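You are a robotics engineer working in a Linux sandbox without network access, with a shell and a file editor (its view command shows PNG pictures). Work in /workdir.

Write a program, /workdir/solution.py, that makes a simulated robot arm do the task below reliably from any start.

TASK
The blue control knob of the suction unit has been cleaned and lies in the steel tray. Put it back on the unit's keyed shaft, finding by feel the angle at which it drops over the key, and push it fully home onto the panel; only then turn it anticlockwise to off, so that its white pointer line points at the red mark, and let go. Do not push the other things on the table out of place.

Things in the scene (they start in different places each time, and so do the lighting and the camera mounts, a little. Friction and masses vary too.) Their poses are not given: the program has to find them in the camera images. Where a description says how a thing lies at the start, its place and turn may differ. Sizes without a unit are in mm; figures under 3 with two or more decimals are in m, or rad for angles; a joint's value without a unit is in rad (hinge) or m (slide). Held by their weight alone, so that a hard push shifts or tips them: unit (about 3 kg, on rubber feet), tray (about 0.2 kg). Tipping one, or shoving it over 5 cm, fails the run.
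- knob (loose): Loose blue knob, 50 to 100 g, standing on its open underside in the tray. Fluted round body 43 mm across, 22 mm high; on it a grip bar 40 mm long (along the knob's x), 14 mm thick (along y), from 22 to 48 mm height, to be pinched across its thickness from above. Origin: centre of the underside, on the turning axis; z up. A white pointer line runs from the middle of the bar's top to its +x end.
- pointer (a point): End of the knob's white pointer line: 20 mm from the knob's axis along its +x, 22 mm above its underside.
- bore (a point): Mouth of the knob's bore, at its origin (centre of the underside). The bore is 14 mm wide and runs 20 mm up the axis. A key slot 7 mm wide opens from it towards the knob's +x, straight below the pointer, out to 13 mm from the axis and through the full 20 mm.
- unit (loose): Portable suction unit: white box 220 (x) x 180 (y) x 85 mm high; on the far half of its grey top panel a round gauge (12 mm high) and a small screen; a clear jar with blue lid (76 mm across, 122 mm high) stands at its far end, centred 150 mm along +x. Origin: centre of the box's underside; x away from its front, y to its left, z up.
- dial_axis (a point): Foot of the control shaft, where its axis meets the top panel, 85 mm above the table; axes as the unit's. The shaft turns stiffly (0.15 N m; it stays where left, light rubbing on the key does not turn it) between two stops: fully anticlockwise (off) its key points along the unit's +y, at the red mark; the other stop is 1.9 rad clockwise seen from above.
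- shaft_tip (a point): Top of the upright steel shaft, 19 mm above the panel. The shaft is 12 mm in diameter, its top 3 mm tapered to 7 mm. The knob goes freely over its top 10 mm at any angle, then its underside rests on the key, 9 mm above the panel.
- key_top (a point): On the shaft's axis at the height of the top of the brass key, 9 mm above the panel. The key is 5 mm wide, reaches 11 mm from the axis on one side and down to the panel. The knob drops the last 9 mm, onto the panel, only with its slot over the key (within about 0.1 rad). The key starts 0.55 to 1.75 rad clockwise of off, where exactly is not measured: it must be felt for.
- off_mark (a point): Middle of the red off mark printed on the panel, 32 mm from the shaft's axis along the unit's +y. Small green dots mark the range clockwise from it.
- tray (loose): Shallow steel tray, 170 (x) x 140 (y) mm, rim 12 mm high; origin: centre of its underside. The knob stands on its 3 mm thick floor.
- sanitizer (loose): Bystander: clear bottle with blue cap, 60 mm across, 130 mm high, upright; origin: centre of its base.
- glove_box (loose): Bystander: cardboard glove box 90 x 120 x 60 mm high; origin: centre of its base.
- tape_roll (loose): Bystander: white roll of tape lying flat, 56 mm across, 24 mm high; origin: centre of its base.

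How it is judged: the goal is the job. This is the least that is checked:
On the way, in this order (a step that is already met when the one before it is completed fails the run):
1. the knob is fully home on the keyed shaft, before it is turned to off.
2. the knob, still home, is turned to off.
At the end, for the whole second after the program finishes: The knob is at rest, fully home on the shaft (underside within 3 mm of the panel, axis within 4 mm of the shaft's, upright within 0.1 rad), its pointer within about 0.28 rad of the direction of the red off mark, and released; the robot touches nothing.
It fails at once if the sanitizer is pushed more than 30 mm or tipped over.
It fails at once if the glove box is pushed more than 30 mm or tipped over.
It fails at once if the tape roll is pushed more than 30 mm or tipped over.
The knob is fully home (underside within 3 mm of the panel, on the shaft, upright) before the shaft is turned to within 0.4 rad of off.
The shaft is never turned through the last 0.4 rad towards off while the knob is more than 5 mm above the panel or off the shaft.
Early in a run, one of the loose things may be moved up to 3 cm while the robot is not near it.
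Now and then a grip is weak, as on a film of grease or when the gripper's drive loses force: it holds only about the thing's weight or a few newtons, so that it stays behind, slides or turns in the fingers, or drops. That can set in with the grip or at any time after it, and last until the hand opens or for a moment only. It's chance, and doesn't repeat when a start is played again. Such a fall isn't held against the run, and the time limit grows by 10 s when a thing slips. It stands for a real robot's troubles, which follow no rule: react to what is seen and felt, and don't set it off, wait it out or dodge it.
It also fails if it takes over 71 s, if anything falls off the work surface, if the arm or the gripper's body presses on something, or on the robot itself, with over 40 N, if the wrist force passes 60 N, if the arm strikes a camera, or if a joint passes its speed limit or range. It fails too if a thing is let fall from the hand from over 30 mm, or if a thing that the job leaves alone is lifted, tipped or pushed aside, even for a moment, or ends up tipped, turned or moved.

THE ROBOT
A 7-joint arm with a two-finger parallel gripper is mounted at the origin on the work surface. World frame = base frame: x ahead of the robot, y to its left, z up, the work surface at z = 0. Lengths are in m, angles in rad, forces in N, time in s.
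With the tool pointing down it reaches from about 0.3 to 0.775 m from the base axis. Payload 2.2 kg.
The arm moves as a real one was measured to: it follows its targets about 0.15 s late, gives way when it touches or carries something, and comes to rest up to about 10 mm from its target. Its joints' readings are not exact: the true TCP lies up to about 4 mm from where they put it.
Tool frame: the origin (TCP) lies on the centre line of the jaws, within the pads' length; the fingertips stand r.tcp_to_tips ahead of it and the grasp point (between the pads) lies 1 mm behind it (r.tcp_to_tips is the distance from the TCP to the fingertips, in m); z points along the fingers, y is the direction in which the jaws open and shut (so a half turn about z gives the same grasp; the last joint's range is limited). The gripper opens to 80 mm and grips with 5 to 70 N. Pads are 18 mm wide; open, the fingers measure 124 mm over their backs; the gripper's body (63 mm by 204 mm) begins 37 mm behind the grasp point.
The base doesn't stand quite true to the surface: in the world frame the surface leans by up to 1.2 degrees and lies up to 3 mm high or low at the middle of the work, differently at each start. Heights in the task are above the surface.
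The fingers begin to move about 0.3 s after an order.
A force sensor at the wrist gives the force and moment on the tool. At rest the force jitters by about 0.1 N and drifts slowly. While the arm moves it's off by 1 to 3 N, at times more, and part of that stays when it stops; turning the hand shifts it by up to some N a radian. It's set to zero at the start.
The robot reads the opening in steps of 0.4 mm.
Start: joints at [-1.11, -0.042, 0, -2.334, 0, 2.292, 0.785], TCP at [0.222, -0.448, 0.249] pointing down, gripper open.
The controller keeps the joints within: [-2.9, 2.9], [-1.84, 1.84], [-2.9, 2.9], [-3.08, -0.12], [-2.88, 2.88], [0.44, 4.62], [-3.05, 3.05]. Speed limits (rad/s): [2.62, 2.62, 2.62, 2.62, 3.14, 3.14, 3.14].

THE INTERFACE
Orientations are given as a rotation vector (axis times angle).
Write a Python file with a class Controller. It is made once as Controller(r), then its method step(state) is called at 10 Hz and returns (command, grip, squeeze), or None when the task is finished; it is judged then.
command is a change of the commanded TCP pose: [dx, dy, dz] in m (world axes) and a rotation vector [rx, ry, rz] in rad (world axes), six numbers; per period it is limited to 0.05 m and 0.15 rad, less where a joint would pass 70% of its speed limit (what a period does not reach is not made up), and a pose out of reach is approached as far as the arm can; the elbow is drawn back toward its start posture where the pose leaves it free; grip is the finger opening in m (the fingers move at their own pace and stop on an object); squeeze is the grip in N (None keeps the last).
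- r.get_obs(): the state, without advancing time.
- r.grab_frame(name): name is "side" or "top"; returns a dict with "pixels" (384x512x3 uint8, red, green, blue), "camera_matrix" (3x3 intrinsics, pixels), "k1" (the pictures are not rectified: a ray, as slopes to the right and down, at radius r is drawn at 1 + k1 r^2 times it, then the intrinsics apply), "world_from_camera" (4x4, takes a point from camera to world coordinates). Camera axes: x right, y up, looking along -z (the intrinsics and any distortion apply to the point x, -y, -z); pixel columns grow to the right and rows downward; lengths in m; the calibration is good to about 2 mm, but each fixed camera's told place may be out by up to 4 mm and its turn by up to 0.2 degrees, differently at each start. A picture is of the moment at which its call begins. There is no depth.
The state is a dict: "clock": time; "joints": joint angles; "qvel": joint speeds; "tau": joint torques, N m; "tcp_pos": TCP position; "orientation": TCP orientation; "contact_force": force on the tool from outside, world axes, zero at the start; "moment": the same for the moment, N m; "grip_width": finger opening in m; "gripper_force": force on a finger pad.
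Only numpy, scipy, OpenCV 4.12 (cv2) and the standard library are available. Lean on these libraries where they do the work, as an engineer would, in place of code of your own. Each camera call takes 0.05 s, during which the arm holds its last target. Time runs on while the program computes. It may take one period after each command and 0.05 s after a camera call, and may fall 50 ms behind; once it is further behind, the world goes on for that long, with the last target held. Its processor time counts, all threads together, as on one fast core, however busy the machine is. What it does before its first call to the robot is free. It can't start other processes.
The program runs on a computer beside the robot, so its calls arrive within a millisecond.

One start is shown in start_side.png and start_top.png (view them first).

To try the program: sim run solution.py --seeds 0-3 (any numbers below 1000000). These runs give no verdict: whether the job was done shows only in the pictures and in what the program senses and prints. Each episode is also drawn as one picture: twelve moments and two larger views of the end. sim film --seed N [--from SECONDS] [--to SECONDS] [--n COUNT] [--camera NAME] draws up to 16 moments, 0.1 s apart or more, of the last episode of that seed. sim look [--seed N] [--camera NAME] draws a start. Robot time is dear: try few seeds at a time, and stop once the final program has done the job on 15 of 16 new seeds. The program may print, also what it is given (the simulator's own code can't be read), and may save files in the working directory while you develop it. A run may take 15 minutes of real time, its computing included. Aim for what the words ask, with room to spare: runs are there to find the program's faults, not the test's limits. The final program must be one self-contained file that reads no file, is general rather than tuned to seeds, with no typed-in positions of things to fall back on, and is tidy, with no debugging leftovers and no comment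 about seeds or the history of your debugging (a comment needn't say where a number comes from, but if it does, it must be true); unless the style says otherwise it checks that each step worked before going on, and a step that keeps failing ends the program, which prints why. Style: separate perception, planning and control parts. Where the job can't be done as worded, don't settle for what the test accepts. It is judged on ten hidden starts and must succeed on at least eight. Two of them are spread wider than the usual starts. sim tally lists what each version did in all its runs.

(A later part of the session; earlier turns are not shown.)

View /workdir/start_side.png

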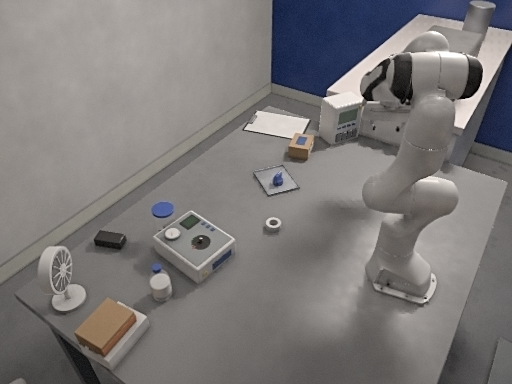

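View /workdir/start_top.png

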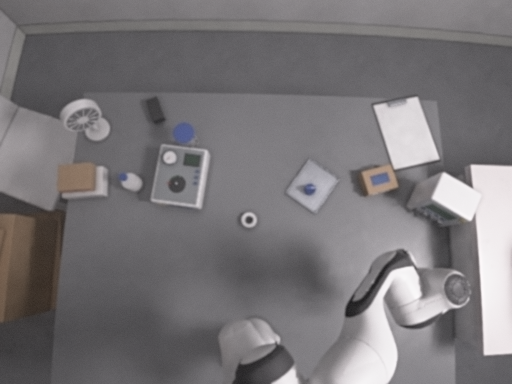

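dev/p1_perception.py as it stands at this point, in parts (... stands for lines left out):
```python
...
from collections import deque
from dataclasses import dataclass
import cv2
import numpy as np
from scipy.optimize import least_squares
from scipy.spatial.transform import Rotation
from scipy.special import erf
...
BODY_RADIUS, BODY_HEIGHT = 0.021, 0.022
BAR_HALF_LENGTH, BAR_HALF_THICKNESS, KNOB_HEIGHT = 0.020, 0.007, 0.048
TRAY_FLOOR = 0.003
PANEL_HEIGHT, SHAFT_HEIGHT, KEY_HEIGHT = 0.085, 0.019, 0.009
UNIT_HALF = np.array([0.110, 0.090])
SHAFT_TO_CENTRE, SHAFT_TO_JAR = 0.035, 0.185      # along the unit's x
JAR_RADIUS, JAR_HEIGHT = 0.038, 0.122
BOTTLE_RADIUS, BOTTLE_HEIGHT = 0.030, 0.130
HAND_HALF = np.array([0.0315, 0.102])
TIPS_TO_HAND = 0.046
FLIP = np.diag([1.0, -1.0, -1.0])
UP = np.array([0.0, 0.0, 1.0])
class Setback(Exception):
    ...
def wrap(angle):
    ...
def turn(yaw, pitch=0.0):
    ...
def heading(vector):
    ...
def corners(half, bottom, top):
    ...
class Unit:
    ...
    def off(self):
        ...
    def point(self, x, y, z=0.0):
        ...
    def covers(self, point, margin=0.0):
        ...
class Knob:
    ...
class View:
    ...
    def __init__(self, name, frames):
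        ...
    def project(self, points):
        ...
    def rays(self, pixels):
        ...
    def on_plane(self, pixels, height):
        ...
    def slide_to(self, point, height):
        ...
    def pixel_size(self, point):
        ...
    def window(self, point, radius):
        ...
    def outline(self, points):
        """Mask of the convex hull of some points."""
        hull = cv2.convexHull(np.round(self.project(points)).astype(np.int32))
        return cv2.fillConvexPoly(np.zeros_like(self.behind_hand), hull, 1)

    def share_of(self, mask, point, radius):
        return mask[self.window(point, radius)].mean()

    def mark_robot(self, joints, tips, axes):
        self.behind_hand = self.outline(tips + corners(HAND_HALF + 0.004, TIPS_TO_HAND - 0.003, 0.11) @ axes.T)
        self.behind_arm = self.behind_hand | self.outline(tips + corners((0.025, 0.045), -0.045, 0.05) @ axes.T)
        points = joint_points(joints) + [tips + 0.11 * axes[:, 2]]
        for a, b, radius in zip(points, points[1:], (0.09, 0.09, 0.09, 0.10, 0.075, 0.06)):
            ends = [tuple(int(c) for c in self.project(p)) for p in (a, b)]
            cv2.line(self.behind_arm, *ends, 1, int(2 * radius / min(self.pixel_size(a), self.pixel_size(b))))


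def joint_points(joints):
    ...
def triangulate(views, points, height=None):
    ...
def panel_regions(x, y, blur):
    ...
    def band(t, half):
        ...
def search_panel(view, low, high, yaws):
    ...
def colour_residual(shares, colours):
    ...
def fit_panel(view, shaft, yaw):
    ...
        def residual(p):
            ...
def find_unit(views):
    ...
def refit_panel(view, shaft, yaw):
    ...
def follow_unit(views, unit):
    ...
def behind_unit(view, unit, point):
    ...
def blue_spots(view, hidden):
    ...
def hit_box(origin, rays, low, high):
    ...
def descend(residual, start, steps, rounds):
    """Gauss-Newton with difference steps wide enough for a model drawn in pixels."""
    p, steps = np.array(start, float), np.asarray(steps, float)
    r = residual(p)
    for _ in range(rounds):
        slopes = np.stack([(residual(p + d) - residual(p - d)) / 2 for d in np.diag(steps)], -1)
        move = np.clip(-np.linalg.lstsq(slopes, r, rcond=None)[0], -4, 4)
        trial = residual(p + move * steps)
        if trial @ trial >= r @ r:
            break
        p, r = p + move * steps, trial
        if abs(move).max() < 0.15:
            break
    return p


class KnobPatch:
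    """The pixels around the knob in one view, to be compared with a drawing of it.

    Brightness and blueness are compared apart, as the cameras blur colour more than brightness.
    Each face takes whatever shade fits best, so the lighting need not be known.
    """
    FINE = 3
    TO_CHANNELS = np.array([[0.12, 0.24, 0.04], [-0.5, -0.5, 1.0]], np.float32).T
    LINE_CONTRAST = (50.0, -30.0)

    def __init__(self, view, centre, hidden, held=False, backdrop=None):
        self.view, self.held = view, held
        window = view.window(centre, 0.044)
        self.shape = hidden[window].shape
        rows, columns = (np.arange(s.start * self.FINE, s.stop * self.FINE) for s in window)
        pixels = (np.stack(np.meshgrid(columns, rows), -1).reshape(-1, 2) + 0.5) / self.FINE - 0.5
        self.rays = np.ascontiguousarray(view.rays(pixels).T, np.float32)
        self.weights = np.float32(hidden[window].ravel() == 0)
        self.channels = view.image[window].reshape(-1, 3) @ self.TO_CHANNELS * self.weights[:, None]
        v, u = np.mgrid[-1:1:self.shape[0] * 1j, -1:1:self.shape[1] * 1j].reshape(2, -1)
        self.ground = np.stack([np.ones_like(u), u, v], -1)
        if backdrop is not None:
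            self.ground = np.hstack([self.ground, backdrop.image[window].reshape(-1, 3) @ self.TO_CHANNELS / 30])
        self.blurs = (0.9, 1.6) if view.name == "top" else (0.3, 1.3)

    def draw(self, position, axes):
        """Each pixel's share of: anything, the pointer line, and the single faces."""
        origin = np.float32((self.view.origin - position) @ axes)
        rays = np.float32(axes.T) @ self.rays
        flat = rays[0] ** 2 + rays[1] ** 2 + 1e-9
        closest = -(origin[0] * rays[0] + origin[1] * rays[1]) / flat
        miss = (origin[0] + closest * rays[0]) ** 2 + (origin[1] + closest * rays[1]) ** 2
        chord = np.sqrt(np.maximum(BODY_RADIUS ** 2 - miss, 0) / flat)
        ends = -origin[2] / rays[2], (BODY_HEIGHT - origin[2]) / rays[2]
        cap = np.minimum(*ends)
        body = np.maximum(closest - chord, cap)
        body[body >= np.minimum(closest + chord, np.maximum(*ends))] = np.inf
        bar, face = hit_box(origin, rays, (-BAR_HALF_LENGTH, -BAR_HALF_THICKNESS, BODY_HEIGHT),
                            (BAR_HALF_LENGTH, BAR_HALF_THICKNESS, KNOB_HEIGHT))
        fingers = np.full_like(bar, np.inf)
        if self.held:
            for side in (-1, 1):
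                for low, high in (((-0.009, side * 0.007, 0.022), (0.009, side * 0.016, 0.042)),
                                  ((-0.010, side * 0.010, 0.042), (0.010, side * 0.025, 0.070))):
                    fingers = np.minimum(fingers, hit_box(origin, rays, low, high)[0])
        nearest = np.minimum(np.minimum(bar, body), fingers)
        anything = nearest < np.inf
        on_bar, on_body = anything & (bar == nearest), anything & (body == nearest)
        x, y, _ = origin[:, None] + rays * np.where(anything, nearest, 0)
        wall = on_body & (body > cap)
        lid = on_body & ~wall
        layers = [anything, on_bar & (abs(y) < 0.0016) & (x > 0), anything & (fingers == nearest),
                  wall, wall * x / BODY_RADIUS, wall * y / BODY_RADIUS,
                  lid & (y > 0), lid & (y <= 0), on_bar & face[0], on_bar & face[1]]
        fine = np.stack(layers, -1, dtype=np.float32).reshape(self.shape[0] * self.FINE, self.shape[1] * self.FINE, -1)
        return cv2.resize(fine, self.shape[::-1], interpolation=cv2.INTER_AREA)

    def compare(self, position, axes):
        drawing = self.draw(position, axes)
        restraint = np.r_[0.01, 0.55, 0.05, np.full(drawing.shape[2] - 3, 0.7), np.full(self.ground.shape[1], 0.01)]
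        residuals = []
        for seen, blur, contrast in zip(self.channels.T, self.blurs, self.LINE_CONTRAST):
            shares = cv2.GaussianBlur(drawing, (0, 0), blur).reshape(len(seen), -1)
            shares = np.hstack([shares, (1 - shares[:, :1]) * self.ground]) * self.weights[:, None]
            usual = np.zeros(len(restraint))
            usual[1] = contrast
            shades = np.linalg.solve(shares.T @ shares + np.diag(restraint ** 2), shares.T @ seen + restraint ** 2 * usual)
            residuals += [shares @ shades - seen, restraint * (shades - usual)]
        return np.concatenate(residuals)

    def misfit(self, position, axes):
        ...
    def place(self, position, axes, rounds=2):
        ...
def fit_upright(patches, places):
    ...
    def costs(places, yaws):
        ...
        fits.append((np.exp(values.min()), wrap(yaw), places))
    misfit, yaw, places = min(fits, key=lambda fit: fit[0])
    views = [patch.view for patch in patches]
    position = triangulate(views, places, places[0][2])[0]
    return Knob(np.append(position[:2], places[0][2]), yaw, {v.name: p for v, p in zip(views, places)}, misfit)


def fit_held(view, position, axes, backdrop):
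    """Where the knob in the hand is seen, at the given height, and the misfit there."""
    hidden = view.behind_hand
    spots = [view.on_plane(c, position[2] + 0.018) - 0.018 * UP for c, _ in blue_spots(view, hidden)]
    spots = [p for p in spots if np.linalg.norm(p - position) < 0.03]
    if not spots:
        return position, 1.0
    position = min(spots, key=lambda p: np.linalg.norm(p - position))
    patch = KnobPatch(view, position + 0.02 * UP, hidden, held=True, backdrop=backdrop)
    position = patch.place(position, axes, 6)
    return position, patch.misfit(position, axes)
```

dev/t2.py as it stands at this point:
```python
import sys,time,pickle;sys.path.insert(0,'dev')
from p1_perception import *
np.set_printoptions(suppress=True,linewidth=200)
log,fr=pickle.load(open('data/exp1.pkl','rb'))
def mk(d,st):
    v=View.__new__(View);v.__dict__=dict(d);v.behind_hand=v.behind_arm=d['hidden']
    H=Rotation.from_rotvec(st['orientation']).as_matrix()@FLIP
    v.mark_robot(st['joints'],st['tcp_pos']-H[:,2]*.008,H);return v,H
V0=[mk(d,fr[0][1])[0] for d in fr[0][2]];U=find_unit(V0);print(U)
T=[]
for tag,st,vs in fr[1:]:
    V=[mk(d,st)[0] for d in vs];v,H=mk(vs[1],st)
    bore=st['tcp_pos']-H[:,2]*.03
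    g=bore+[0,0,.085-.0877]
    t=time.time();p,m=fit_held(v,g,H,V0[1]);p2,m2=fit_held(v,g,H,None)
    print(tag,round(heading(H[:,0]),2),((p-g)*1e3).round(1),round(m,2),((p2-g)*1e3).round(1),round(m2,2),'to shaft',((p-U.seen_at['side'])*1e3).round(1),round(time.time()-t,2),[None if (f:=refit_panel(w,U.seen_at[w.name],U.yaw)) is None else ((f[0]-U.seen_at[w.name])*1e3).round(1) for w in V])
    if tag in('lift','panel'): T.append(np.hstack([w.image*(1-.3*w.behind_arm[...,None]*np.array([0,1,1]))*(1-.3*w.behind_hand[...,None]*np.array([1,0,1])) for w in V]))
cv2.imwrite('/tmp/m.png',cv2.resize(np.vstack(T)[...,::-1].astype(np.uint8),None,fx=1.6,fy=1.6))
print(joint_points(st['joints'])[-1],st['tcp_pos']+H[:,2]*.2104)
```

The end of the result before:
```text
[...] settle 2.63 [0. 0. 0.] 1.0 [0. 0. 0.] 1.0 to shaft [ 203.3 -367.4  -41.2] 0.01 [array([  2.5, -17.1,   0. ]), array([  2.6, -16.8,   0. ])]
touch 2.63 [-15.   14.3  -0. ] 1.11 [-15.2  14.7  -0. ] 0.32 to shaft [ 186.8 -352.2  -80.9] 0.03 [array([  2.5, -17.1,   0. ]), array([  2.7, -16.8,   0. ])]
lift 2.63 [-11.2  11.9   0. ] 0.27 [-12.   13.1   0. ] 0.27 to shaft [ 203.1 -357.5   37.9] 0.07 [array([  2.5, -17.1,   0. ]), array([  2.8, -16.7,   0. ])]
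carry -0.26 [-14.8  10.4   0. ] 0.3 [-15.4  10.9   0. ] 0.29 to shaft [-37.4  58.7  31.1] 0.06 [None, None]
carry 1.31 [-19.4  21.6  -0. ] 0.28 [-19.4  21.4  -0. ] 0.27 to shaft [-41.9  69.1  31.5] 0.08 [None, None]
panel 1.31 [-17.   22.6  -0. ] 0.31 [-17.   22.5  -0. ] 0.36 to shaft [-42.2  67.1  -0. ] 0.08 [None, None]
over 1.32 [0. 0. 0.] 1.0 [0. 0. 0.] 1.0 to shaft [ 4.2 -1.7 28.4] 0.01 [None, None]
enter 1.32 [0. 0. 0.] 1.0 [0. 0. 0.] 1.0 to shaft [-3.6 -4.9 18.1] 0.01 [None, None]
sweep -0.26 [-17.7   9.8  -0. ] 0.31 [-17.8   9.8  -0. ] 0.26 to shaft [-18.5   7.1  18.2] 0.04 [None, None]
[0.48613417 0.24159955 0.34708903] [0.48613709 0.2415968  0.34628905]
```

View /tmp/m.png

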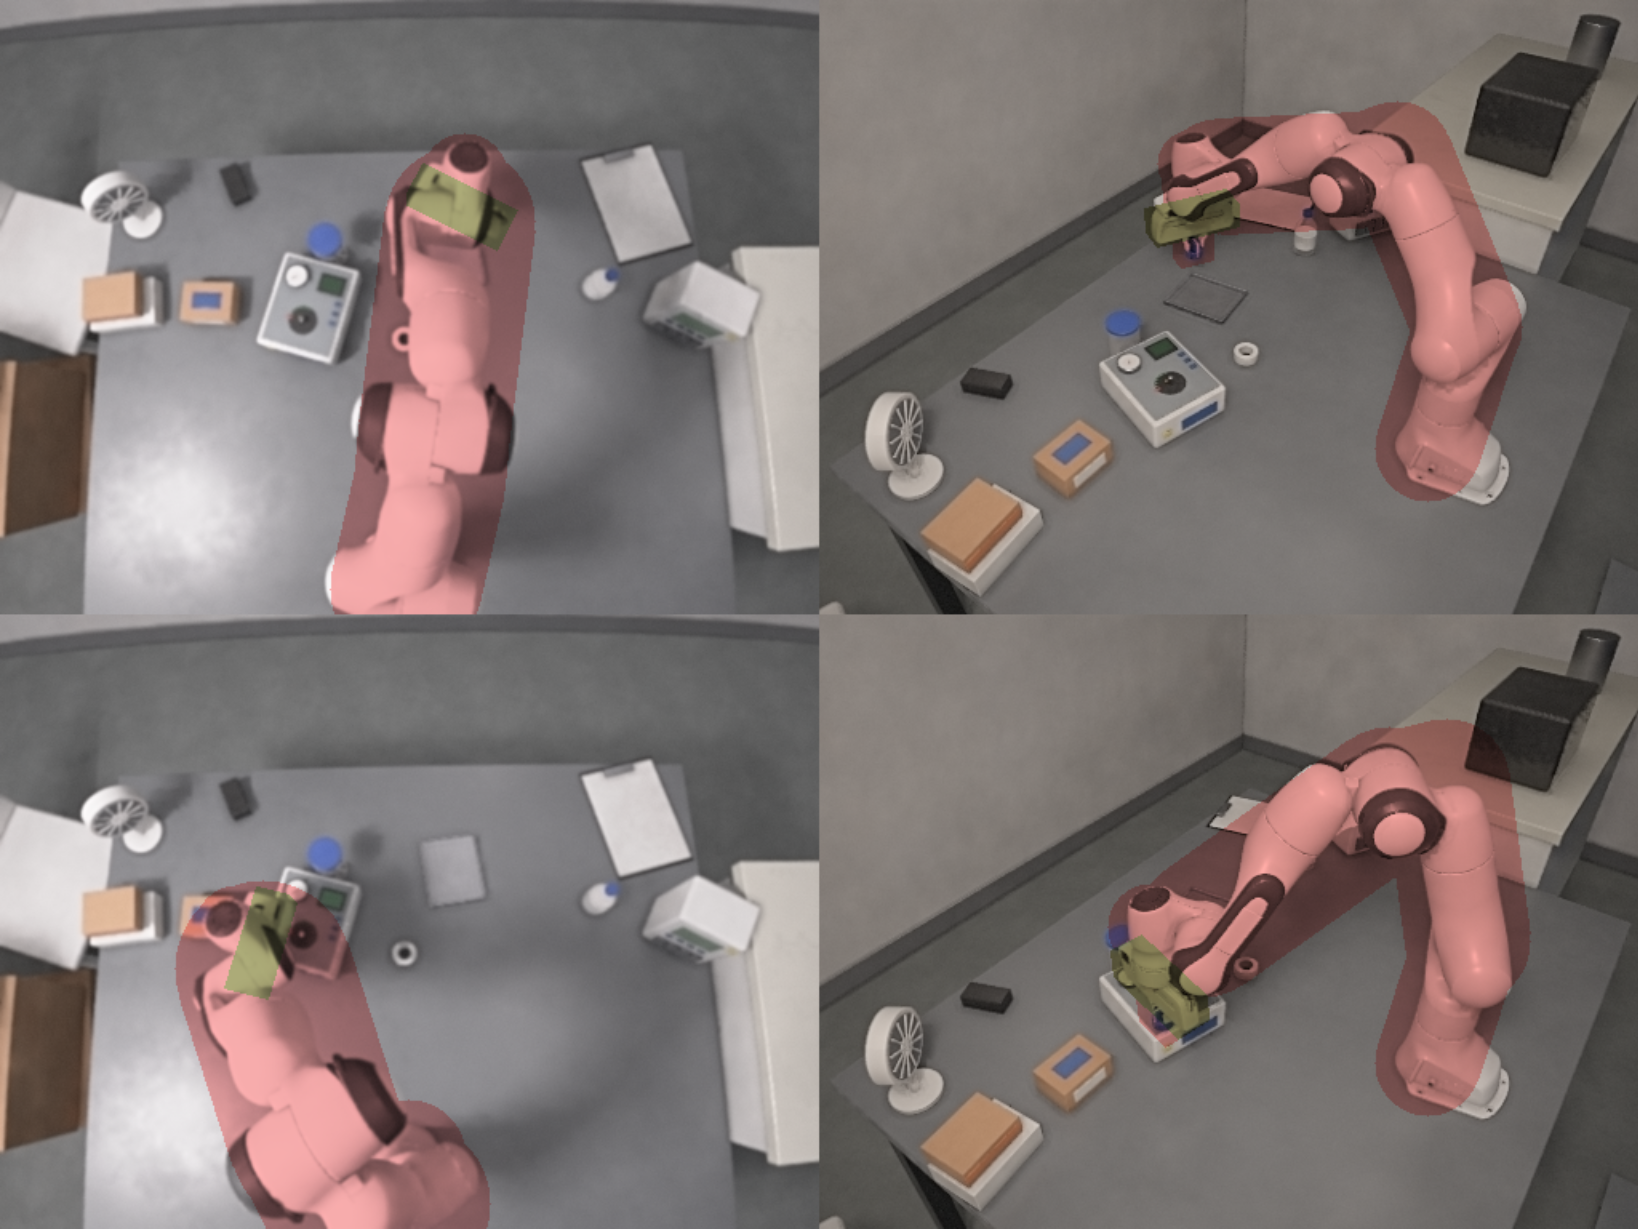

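```bash
cd /workdir; python3 - <<'E'
s=open('dev/p1_perception.py').read()
i=s.index('def fit_held')
s=s[:i]+'''def fit_held(view, position, axes, backdrop):
    """Where the knob in the hand is seen, at the given height, and the misfit there."""
    spots = [view.on_plane(c, position[2] + 0.02) - 0.02 * UP for c, _ in blue_spots(view, 0)]
    spots = [p for p in spots if np.linalg.norm(p - position) < 0.04]
    if not spots:
        return position, 1.0
    position = min(spots, key=lambda p: np.linalg.norm(p - position))
    for _ in range(2):
        hidden = view.hand_outline(position + BODY_HEIGHT * axes[:, 2], axes)
        patch = KnobPatch(view, position + 0.02 * UP, hidden, held=True, backdrop=backdrop)
        position = patch.place(position, axes, 4)
    return position, patch.misfit(position, axes)
'''
s=s.replace('''    def mark_robot(self, joints, tips, axes):
        self.behind_hand = self.outline(tips + corners(HAND_HALF + 0.004, TIPS_TO_HAND - 0.003, 0.11) @ axes.T)
        self.behind_arm = self.behind_hand | self.outline(tips + corners((0.025, 0.045), -0.045, 0.05) @ axes.T)
''','''    def hand_outline(self, tips, axes):
        return self.outline(tips + corners(HAND_HALF + 0.003, TIPS_TO_HAND - 0.003, 0.11) @ axes.T)

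    def mark_robot(self, joints, tips, axes):
        fingers = self.outline(tips + corners((0.015, 0.04), -0.025, TIPS_TO_HAND) @ axes.T)
        self.behind_hand = self.hand_outline(tips, axes) | fingers
        self.behind_arm = self.behind_hand.copy()
''')
open('dev/p1_perception.py','w').write(s)
E
cat > dev/show.py <<'E'
import cv2,numpy as np
def show(q,p,A,S=200):
    dr=q.draw(p,A);col=[]
    restraint = np.r_[0.01, 0.55, 0.05, np.full(dr.shape[2] - 3, 0.7), np.full(q.ground.shape[1], 0.01)]
    r=q.compare(p,A).reshape(2,-1)[:,:len(q.weights)]
    for ch in(0,1):
        g=lambda a:cv2.resize((a.reshape(q.shape)*(2.5,2.5)[ch]+(0,40)[ch]).clip(0,255).astype(np.uint8),(S,S),interpolation=cv2.INTER_NEAREST)
        col+=[g(q.channels[:,ch]),g(q.channels[:,ch]+r[ch])]
    return np.vstack(col)
E
cat >> dev/t2.py <<'E'
from show import show
T=[]
for tag,st,vs in fr[2:]:
    v,H=mk(vs[1],st);g=st['tcp_pos']-H[:,2]*.03+[0,0,.085-.0877]
    p,m=fit_held(v,g,H,None)
    T.append(show(KnobPatch(v,p+.02*UP,v.hand_outline(p+BODY_HEIGHT*H[:,2],H),True),p,H))
cv2.imwrite('/tmp/m.png',np.hstack(T))
E
python3 dev/t2.py
```

View /tmp/m.png

```text
Unit(shaft=array([0.49285052, 0.24232101, 0.085     ]), yaw=np.float64(-0.28514391669200245), seen_at={'top': array([0.4959634 , 0.24304344, 0.085     ]), 'side': array([0.48787862, 0.24340655, 0.085     ])}, height_error=np.float64(-0.00305742944126447))
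settle 2.63 [0. 0. 0.] 1.0 [0. 0. 0.] 1.0 to shaft [ 203.3 -367.4  -41.2] 0.01 [array([  2.5, -17.1,   0. ]), array([  2.6, -16.8,   0. ])]
touch 2.63 [-12.2   8.6  -0. ] 0.78 [-14.4  11.6  -0. ] 0.16 to shaft [ 189.6 -358.   -80.9] 0.08 [array([  2.5, -17.1,   0. ]), array([  2.7, -16.8,   0. ])]
lift 2.63 [-13.   13.1   0. ] 0.16 [-13.1  13.2   0. ] 0.15 to shaft [ 201.2 -356.3   37.9] 0.08 [array([  2.5, -17.1,   0. ]), array([  2.8, -16.7,   0. ])]
carry -0.26 [-13.3   8.    0. ] 0.25 [-13.7   8.2   0. ] 0.26 to shaft [-35.9  56.4  31.1] 0.07 [None, None]
carry 1.31 [-22.4  28.9  -0. ] 0.67 [-22.1  28.2  -0. ] 0.69 to shaft [-44.9  76.4  31.5] 0.1 [None, None]
panel 1.31 [-9.7 15.2  0. ] 0.72 [-10.9  16.2   0. ] 0.74 to shaft [-34.9  59.7  -0. ] 0.09 [None, None]
over 1.32 [-18.9  18.5   0. ] 0.13 [-18.9  18.5   0. ] 0.11 to shaft [-14.7  16.9  28.4] 0.06 [None, None]
enter 1.32 [-20.5  25.7   0. ] 0.38 [-19.7  26.    0. ] 0.3 to shaft [-24.1  20.7  18.1] 0.1 [None, None]
sweep -0.26 [-18.4   8.6  -0. ] 0.25 [-18.5   8.6  -0. ] 0.2 to shaft [-19.3   5.9  18.2] 0.08 [None, None]
[0.48613417 0.24159955 0.34708903] [0.48613709 0.2415968  0.34628905]
```

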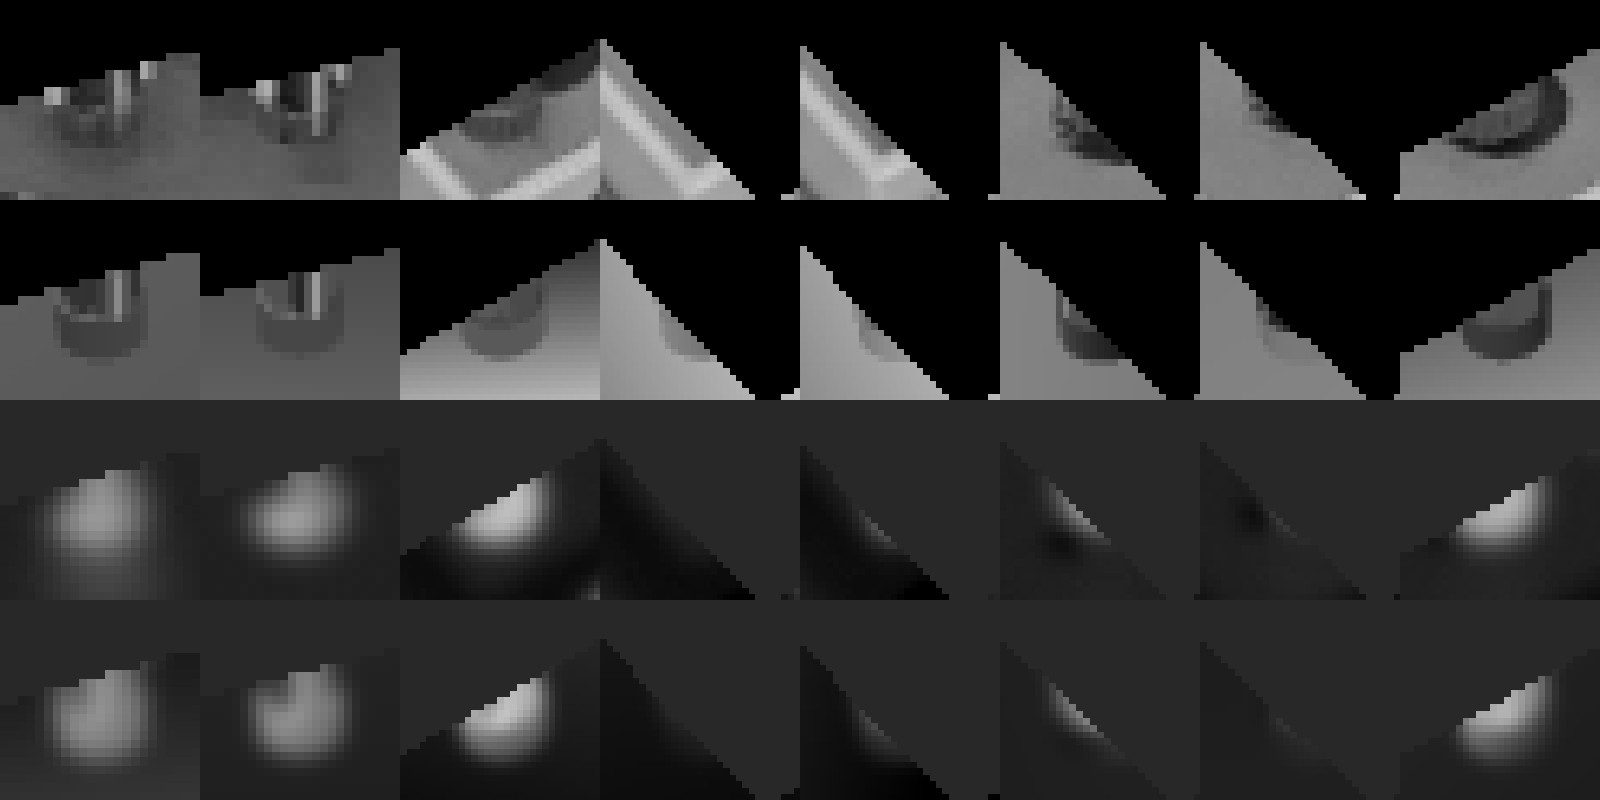

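```bash
cd /workdir; cat > dev/t3.py <<'E'
exec(open('dev/t2.py').read().split('T=[]')[0])
T=[];Z=12
for tag,st,vs in [fr[i] for i in (2,3,4,5,7,9)]:
    v,H=mk(vs[1],st);g=st['tcp_pos']-H[:,2]*.03+np.array(eval(sys.argv[1]))/1e3
    u,w=v.project(g+.03*UP).astype(int)
    im=cv2.resize(v.image[w-24:w+24,u-24:u+24],None,fx=Z,fy=Z,interpolation=cv2.INTER_CUBIC).clip(0,255).astype(np.uint8)
    def L(P,c): cv2.polylines(im,[((v.project(g+np.array(P)@H.T)-[u-24,w-24]+.5)*Z).astype(np.int32)],True,c,1)
    a=np.linspace(0,6.28,40)
    for z in(0,.022): L(np.c_[.0215*np.cos(a),.0215*np.sin(a),a*0+z],(255,255,0))
    R=lambda x,y0,y1,z:[[-x,y0,z],[x,y0,z],[x,y1,z],[-x,y1,z]]
    L(R(.02,-.007,.007,.048),(255,255,0));L(R(.0315,-.102,.102,.068),(255,0,0));L(R(.018,-.102,.102,.068),(0,255,0))
    for s in(-1,1): L(R(.009,s*.007,s*.016,.022),(0,255,255))
    T.append(im)
cv2.imwrite('/tmp/m.png',np.vstack([np.hstack(T[:3]),np.hstack(T[3:])])[...,::-1])
E
python3 dev/t3.py "[-7,3,-2.7]"
```

View /tmp/m.png

```text
Unit(shaft=array([0.49285052, 0.24232101, 0.085     ]), yaw=np.float64(-0.28514391669200245), seen_at={'top': array([0.4959634 , 0.24304344, 0.085     ]), 'side': array([0.48787862, 0.24340655, 0.085     ])}, height_error=np.float64(-0.00305742944126447))
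```

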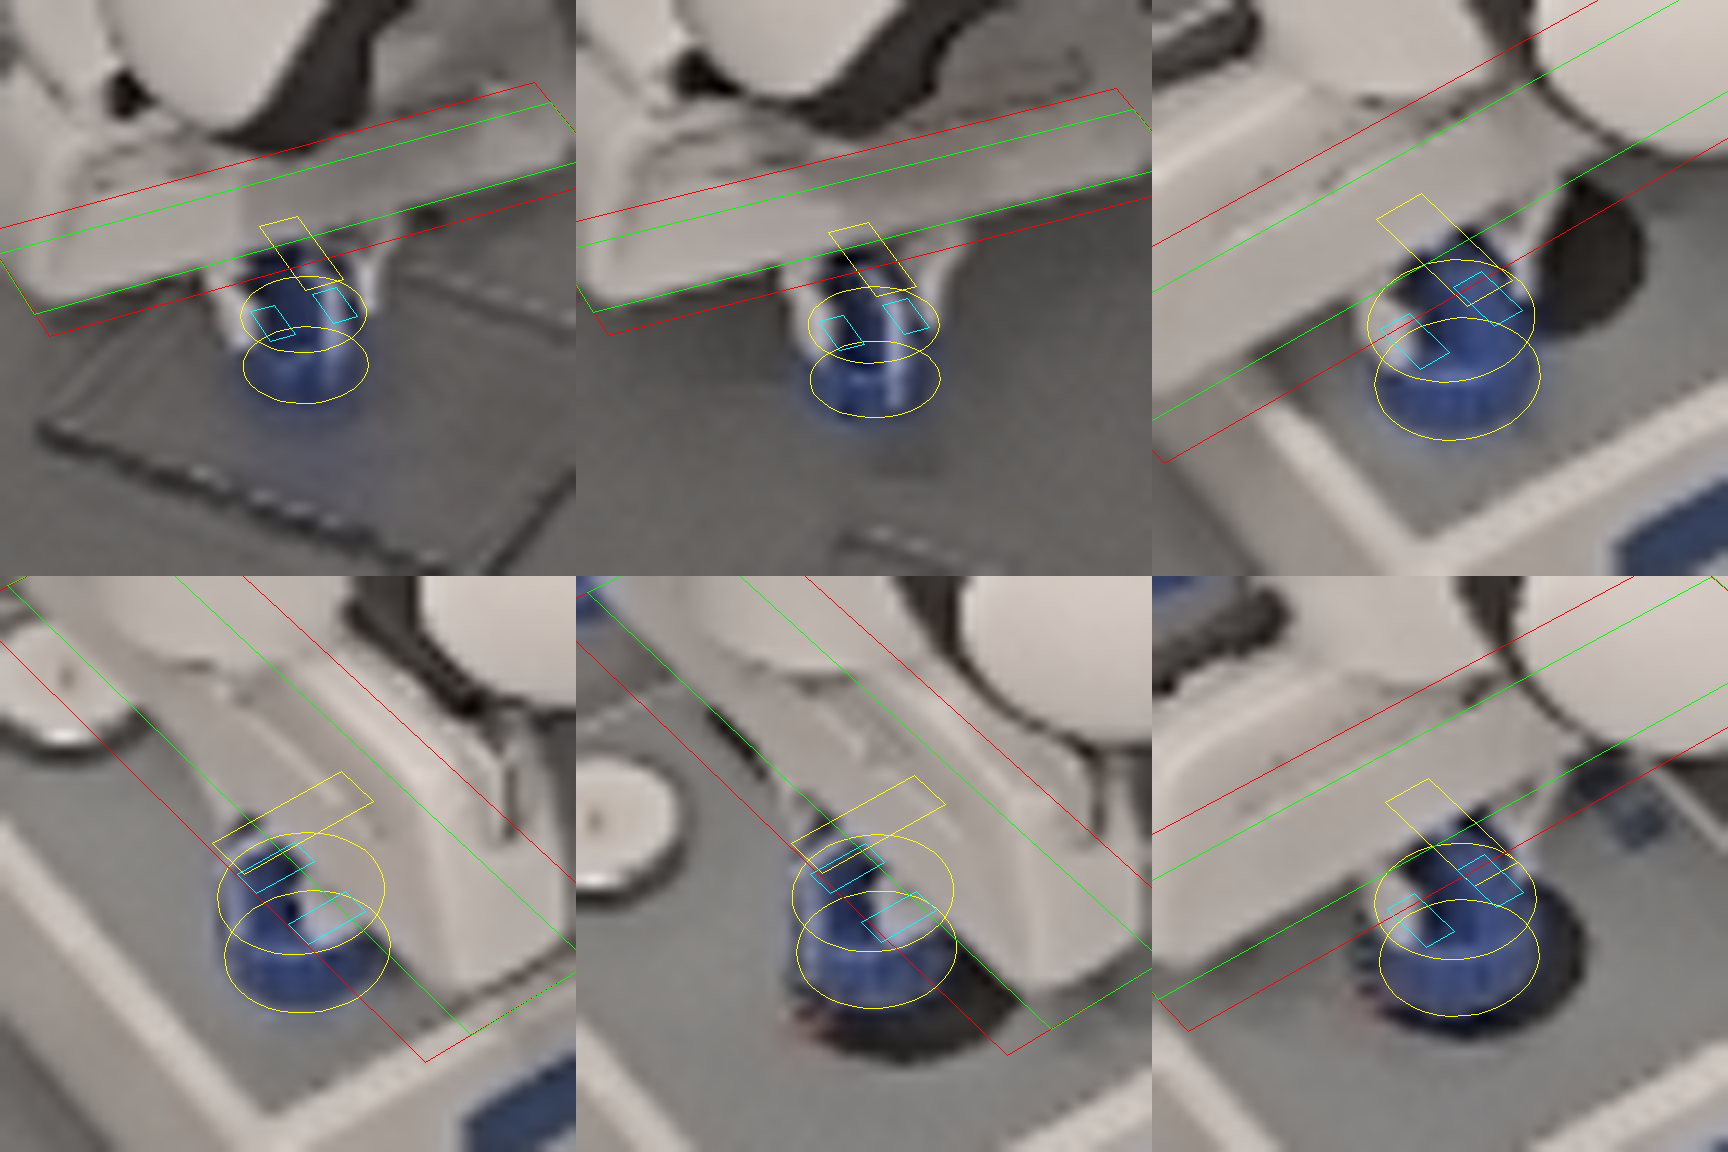

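```bash
cd /workdir; cat > dev/t4.py <<'E'
exec(open('dev/t2.py').read().split('T=[]')[0])
T=[];Z=16
for i in (0,1,2,3):
    tag,st,vs=fr[i];v,H=mk(vs[1],st)
    u,w=v.project(np.array([.684,-.12,.03]) if i<3 else st['tcp_pos']+[-.007,.003,-.005]).astype(int)
    im=v.image[w-14:w+14,u-14:u+14]
    T.append(np.vstack([cv2.resize(im*1.6,None,fx=Z,fy=Z,interpolation=cv2.INTER_NEAREST),cv2.resize(np.repeat(im.mean(-1,keepdims=True),3,-1)*2,None,fx=Z,fy=Z,interpolation=cv2.INTER_NEAREST)]).clip(0,255).astype(np.uint8))
cv2.imwrite('/tmp/m.png',np.hstack(T)[...,::-1])
E
python3 dev/t4.py
```

View /tmp/m.png

```text
Unit(shaft=array([0.49285052, 0.24232101, 0.085     ]), yaw=np.float64(-0.28514391669200245), seen_at={'top': array([0.4959634 , 0.24304344, 0.085     ]), 'side': array([0.48787862, 0.24340655, 0.085     ])}, height_error=np.float64(-0.00305742944126447))
```

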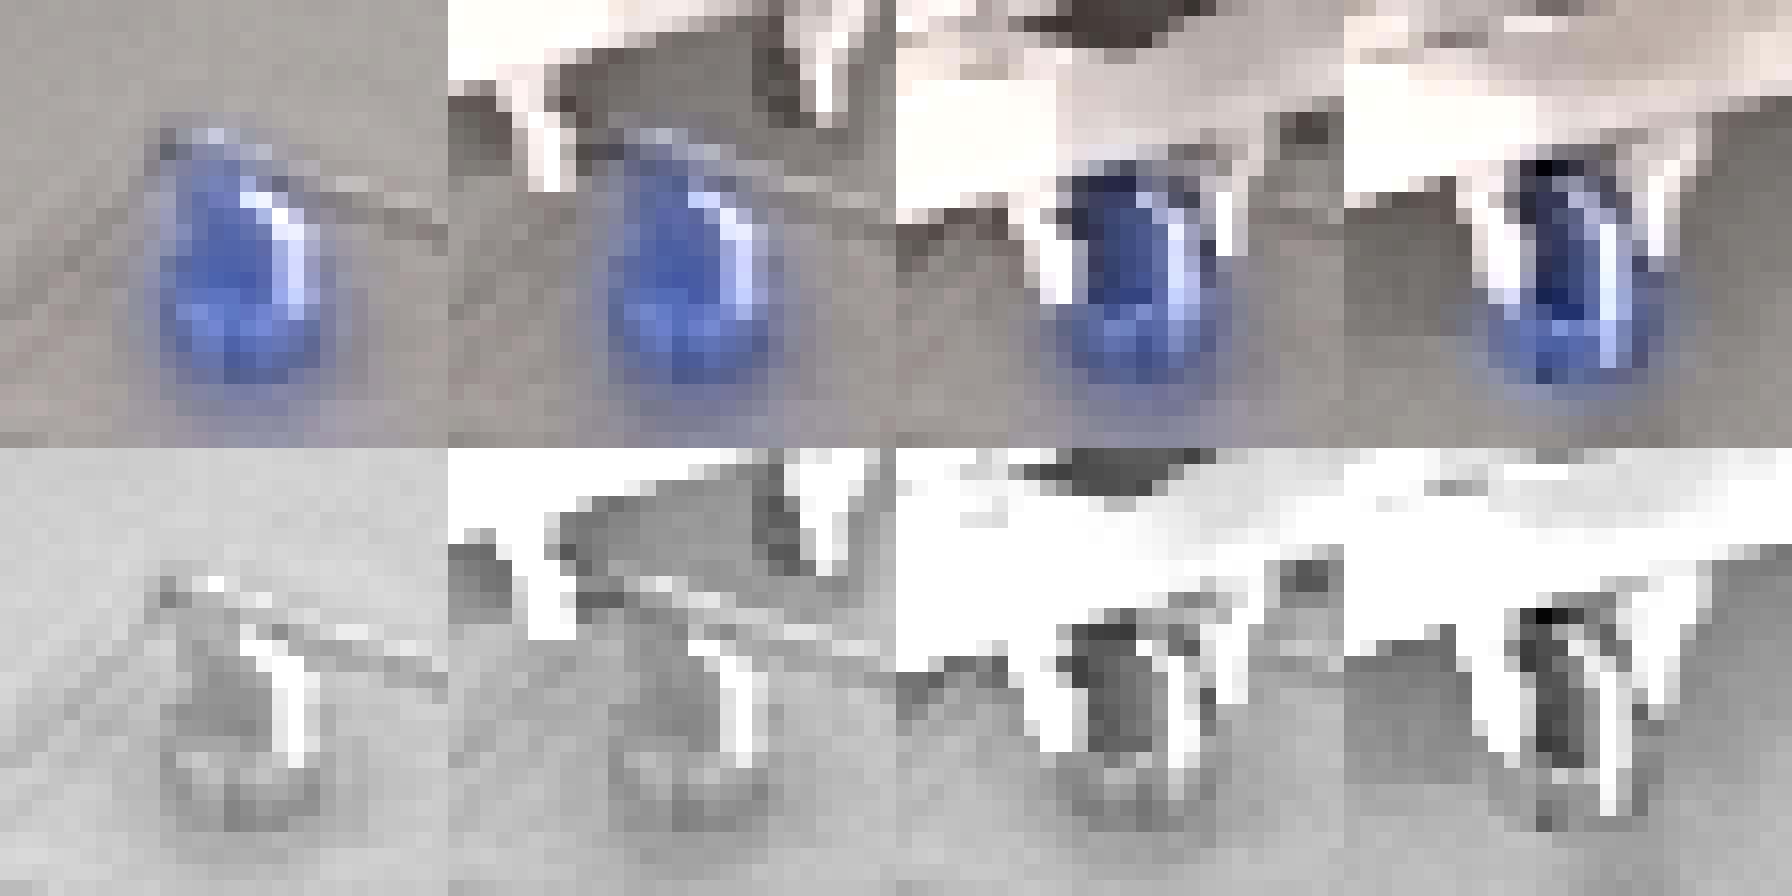

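```bash
cd /workdir; python3 - <<'E'
s=open('dev/p1_perception.py').read()
s=s.replace("corners(HAND_HALF + 0.003, TIPS_TO_HAND - 0.003, 0.11)","corners((0.019, HAND_HALF[1]), TIPS_TO_HAND, 0.11)")
i=s.index("        fingers = np.full_like(bar, np.inf)");j=s.index("        fine = np.stack(layers")
s=s[:i]+'''        pads, fingers = (np.full_like(bar, np.inf) for _ in range(2))
        if self.held:
            for side in (-1, 1):
                for part, inner, outer, bottom, top in ((pads, 7, 12, 22, 42), (fingers, 12, 19, 23, 42),
                                                        (pads, 8, 17, 42, 68), (fingers, 17, 26, 42, 68)):
                    box = np.array([[-9, side * inner, bottom], [9, side * outer, top]]) / 1000
                    np.minimum(part, hit_box(origin, rays, *box)[0], out=part)
        nearest = np.minimum.reduce([bar, body, pads, fingers])
        anything = nearest < np.inf
        on_bar, on_body, on_pad, on_finger = (anything & (part == nearest) for part in (bar, body, pads, fingers))
        x, y, _ = origin[:, None] + rays * np.where(anything, nearest, 0)
        wall = on_body & (body > cap)
        lid = on_body & ~wall
        line = (abs(y) < 0.0016) & (x > 0)
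        layers = [on_bar | on_body, on_pad, on_finger, on_bar & line, wall & line,
                  wall, wall * x / BODY_RADIUS, wall * y / BODY_RADIUS,
                  lid & (y > 0), lid & (y <= 0), on_bar & face[0], on_bar & face[1]]
'''+s[j:]
i=s.index("        restraint = np.r_");j=s.index("            shades = np.linalg")
s=s[:i]+'''        residuals = []
        for seen, blur, contrast, likeness in zip(self.channels.T, self.blurs, self.LINE_CONTRAST, self.LIKENESS):
            shares = cv2.GaussianBlur(drawing, (0, 0), blur).reshape(len(seen), -1)
            rest = 1 - shares[:, :3].sum(1, keepdims=True)
            shares = np.hstack([shares, rest * self.ground]) * self.weights[:, None]
            restraint = np.r_[0.01, 0.1 * likeness, 0.1 * likeness, 0.55, 0.7, [likeness] * 7, [0.01] * self.ground.shape[1]]
            usual = np.zeros(len(restraint))
            usual[3] = contrast
'''+s[j:]
s=s.replace("    LINE_CONTRAST = (50.0, -30.0)\n","    LINE_CONTRAST = (50.0, -30.0)\n    LIKENESS = (0.7, 3.0)       # how strongly the faces are held to one common shade\n")
s=s.replace('''Each pixel's share of: anything, the pointer line, and the single faces.''','''Each pixel's share of the knob, pads and fingers, of the pointer line, and of the single faces.''')
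s=s.replace("(0.9, 1.6) if view.name == \"top\" else (0.3, 1.3)","(0.9, 1.6) if view.name == \"top\" else (0.3, 1.4)")
open('dev/p1_perception.py','w').write(s)
E
python3 dev/t2.py | cut -c1-110
```

View /tmp/m.png

```text
Unit(shaft=array([0.49285052, 0.24232101, 0.085     ]), yaw=np.float64(-0.28514391669200245), seen_at={'top': 
settle 2.63 [0. 0. 0.] 1.0 [0. 0. 0.] 1.0 to shaft [ 203.3 -367.4  -41.2] 0.01 [array([  2.5, -17.1,   0. ]), 
touch 2.63 [-6.1 11.6 -0. ] 0.73 [-12.8  14.9  -0. ] 0.25 to shaft [ 195.7 -355.   -80.9] 0.12 [array([  2.5, 
lift 2.63 [-9.   9.5  0. ] 0.18 [-9.8 10.4  0. ] 0.17 to shaft [ 205.3 -359.9   37.9] 0.15 [array([  2.5, -17.
carry -0.26 [-6.9  4.   0. ] 0.23 [-7.3  4.4  0. ] 0.21 to shaft [-29.5  52.4  31.1] 0.14 [None, None]
carry 1.31 [-18.8  17.2  -0. ] 0.29 [-19.2  17.3  -0. ] 0.27 to shaft [-41.3  64.7  31.5] 0.13 [None, None]
panel 1.31 [-17.4  18.5   0. ] 0.29 [-13.2  17.4   0. ] 0.34 to shaft [-42.6  63.   -0. ] 0.09 [None, None]
over 1.32 [-21.4  18.    0. ] 0.19 [-20.8  18.1   0. ] 0.17 to shaft [-17.2  16.4  28.4] 0.11 [None, None]
enter 1.32 [-12.7  11.8   0. ] 0.23 [-12.8  13.2   0. ] 0.2 to shaft [-16.3   6.9  18.1] 0.12 [None, None]
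sweep -0.26 [-12.    9.1  -0. ] 0.3 [-14.7  10.   -0. ] 0.26 to shaft [-12.9   6.5  18.2] 0.1 [None, None]
[0.48613417 0.24159955 0.34708903] [0.48613709 0.2415968  0.34628905]
```

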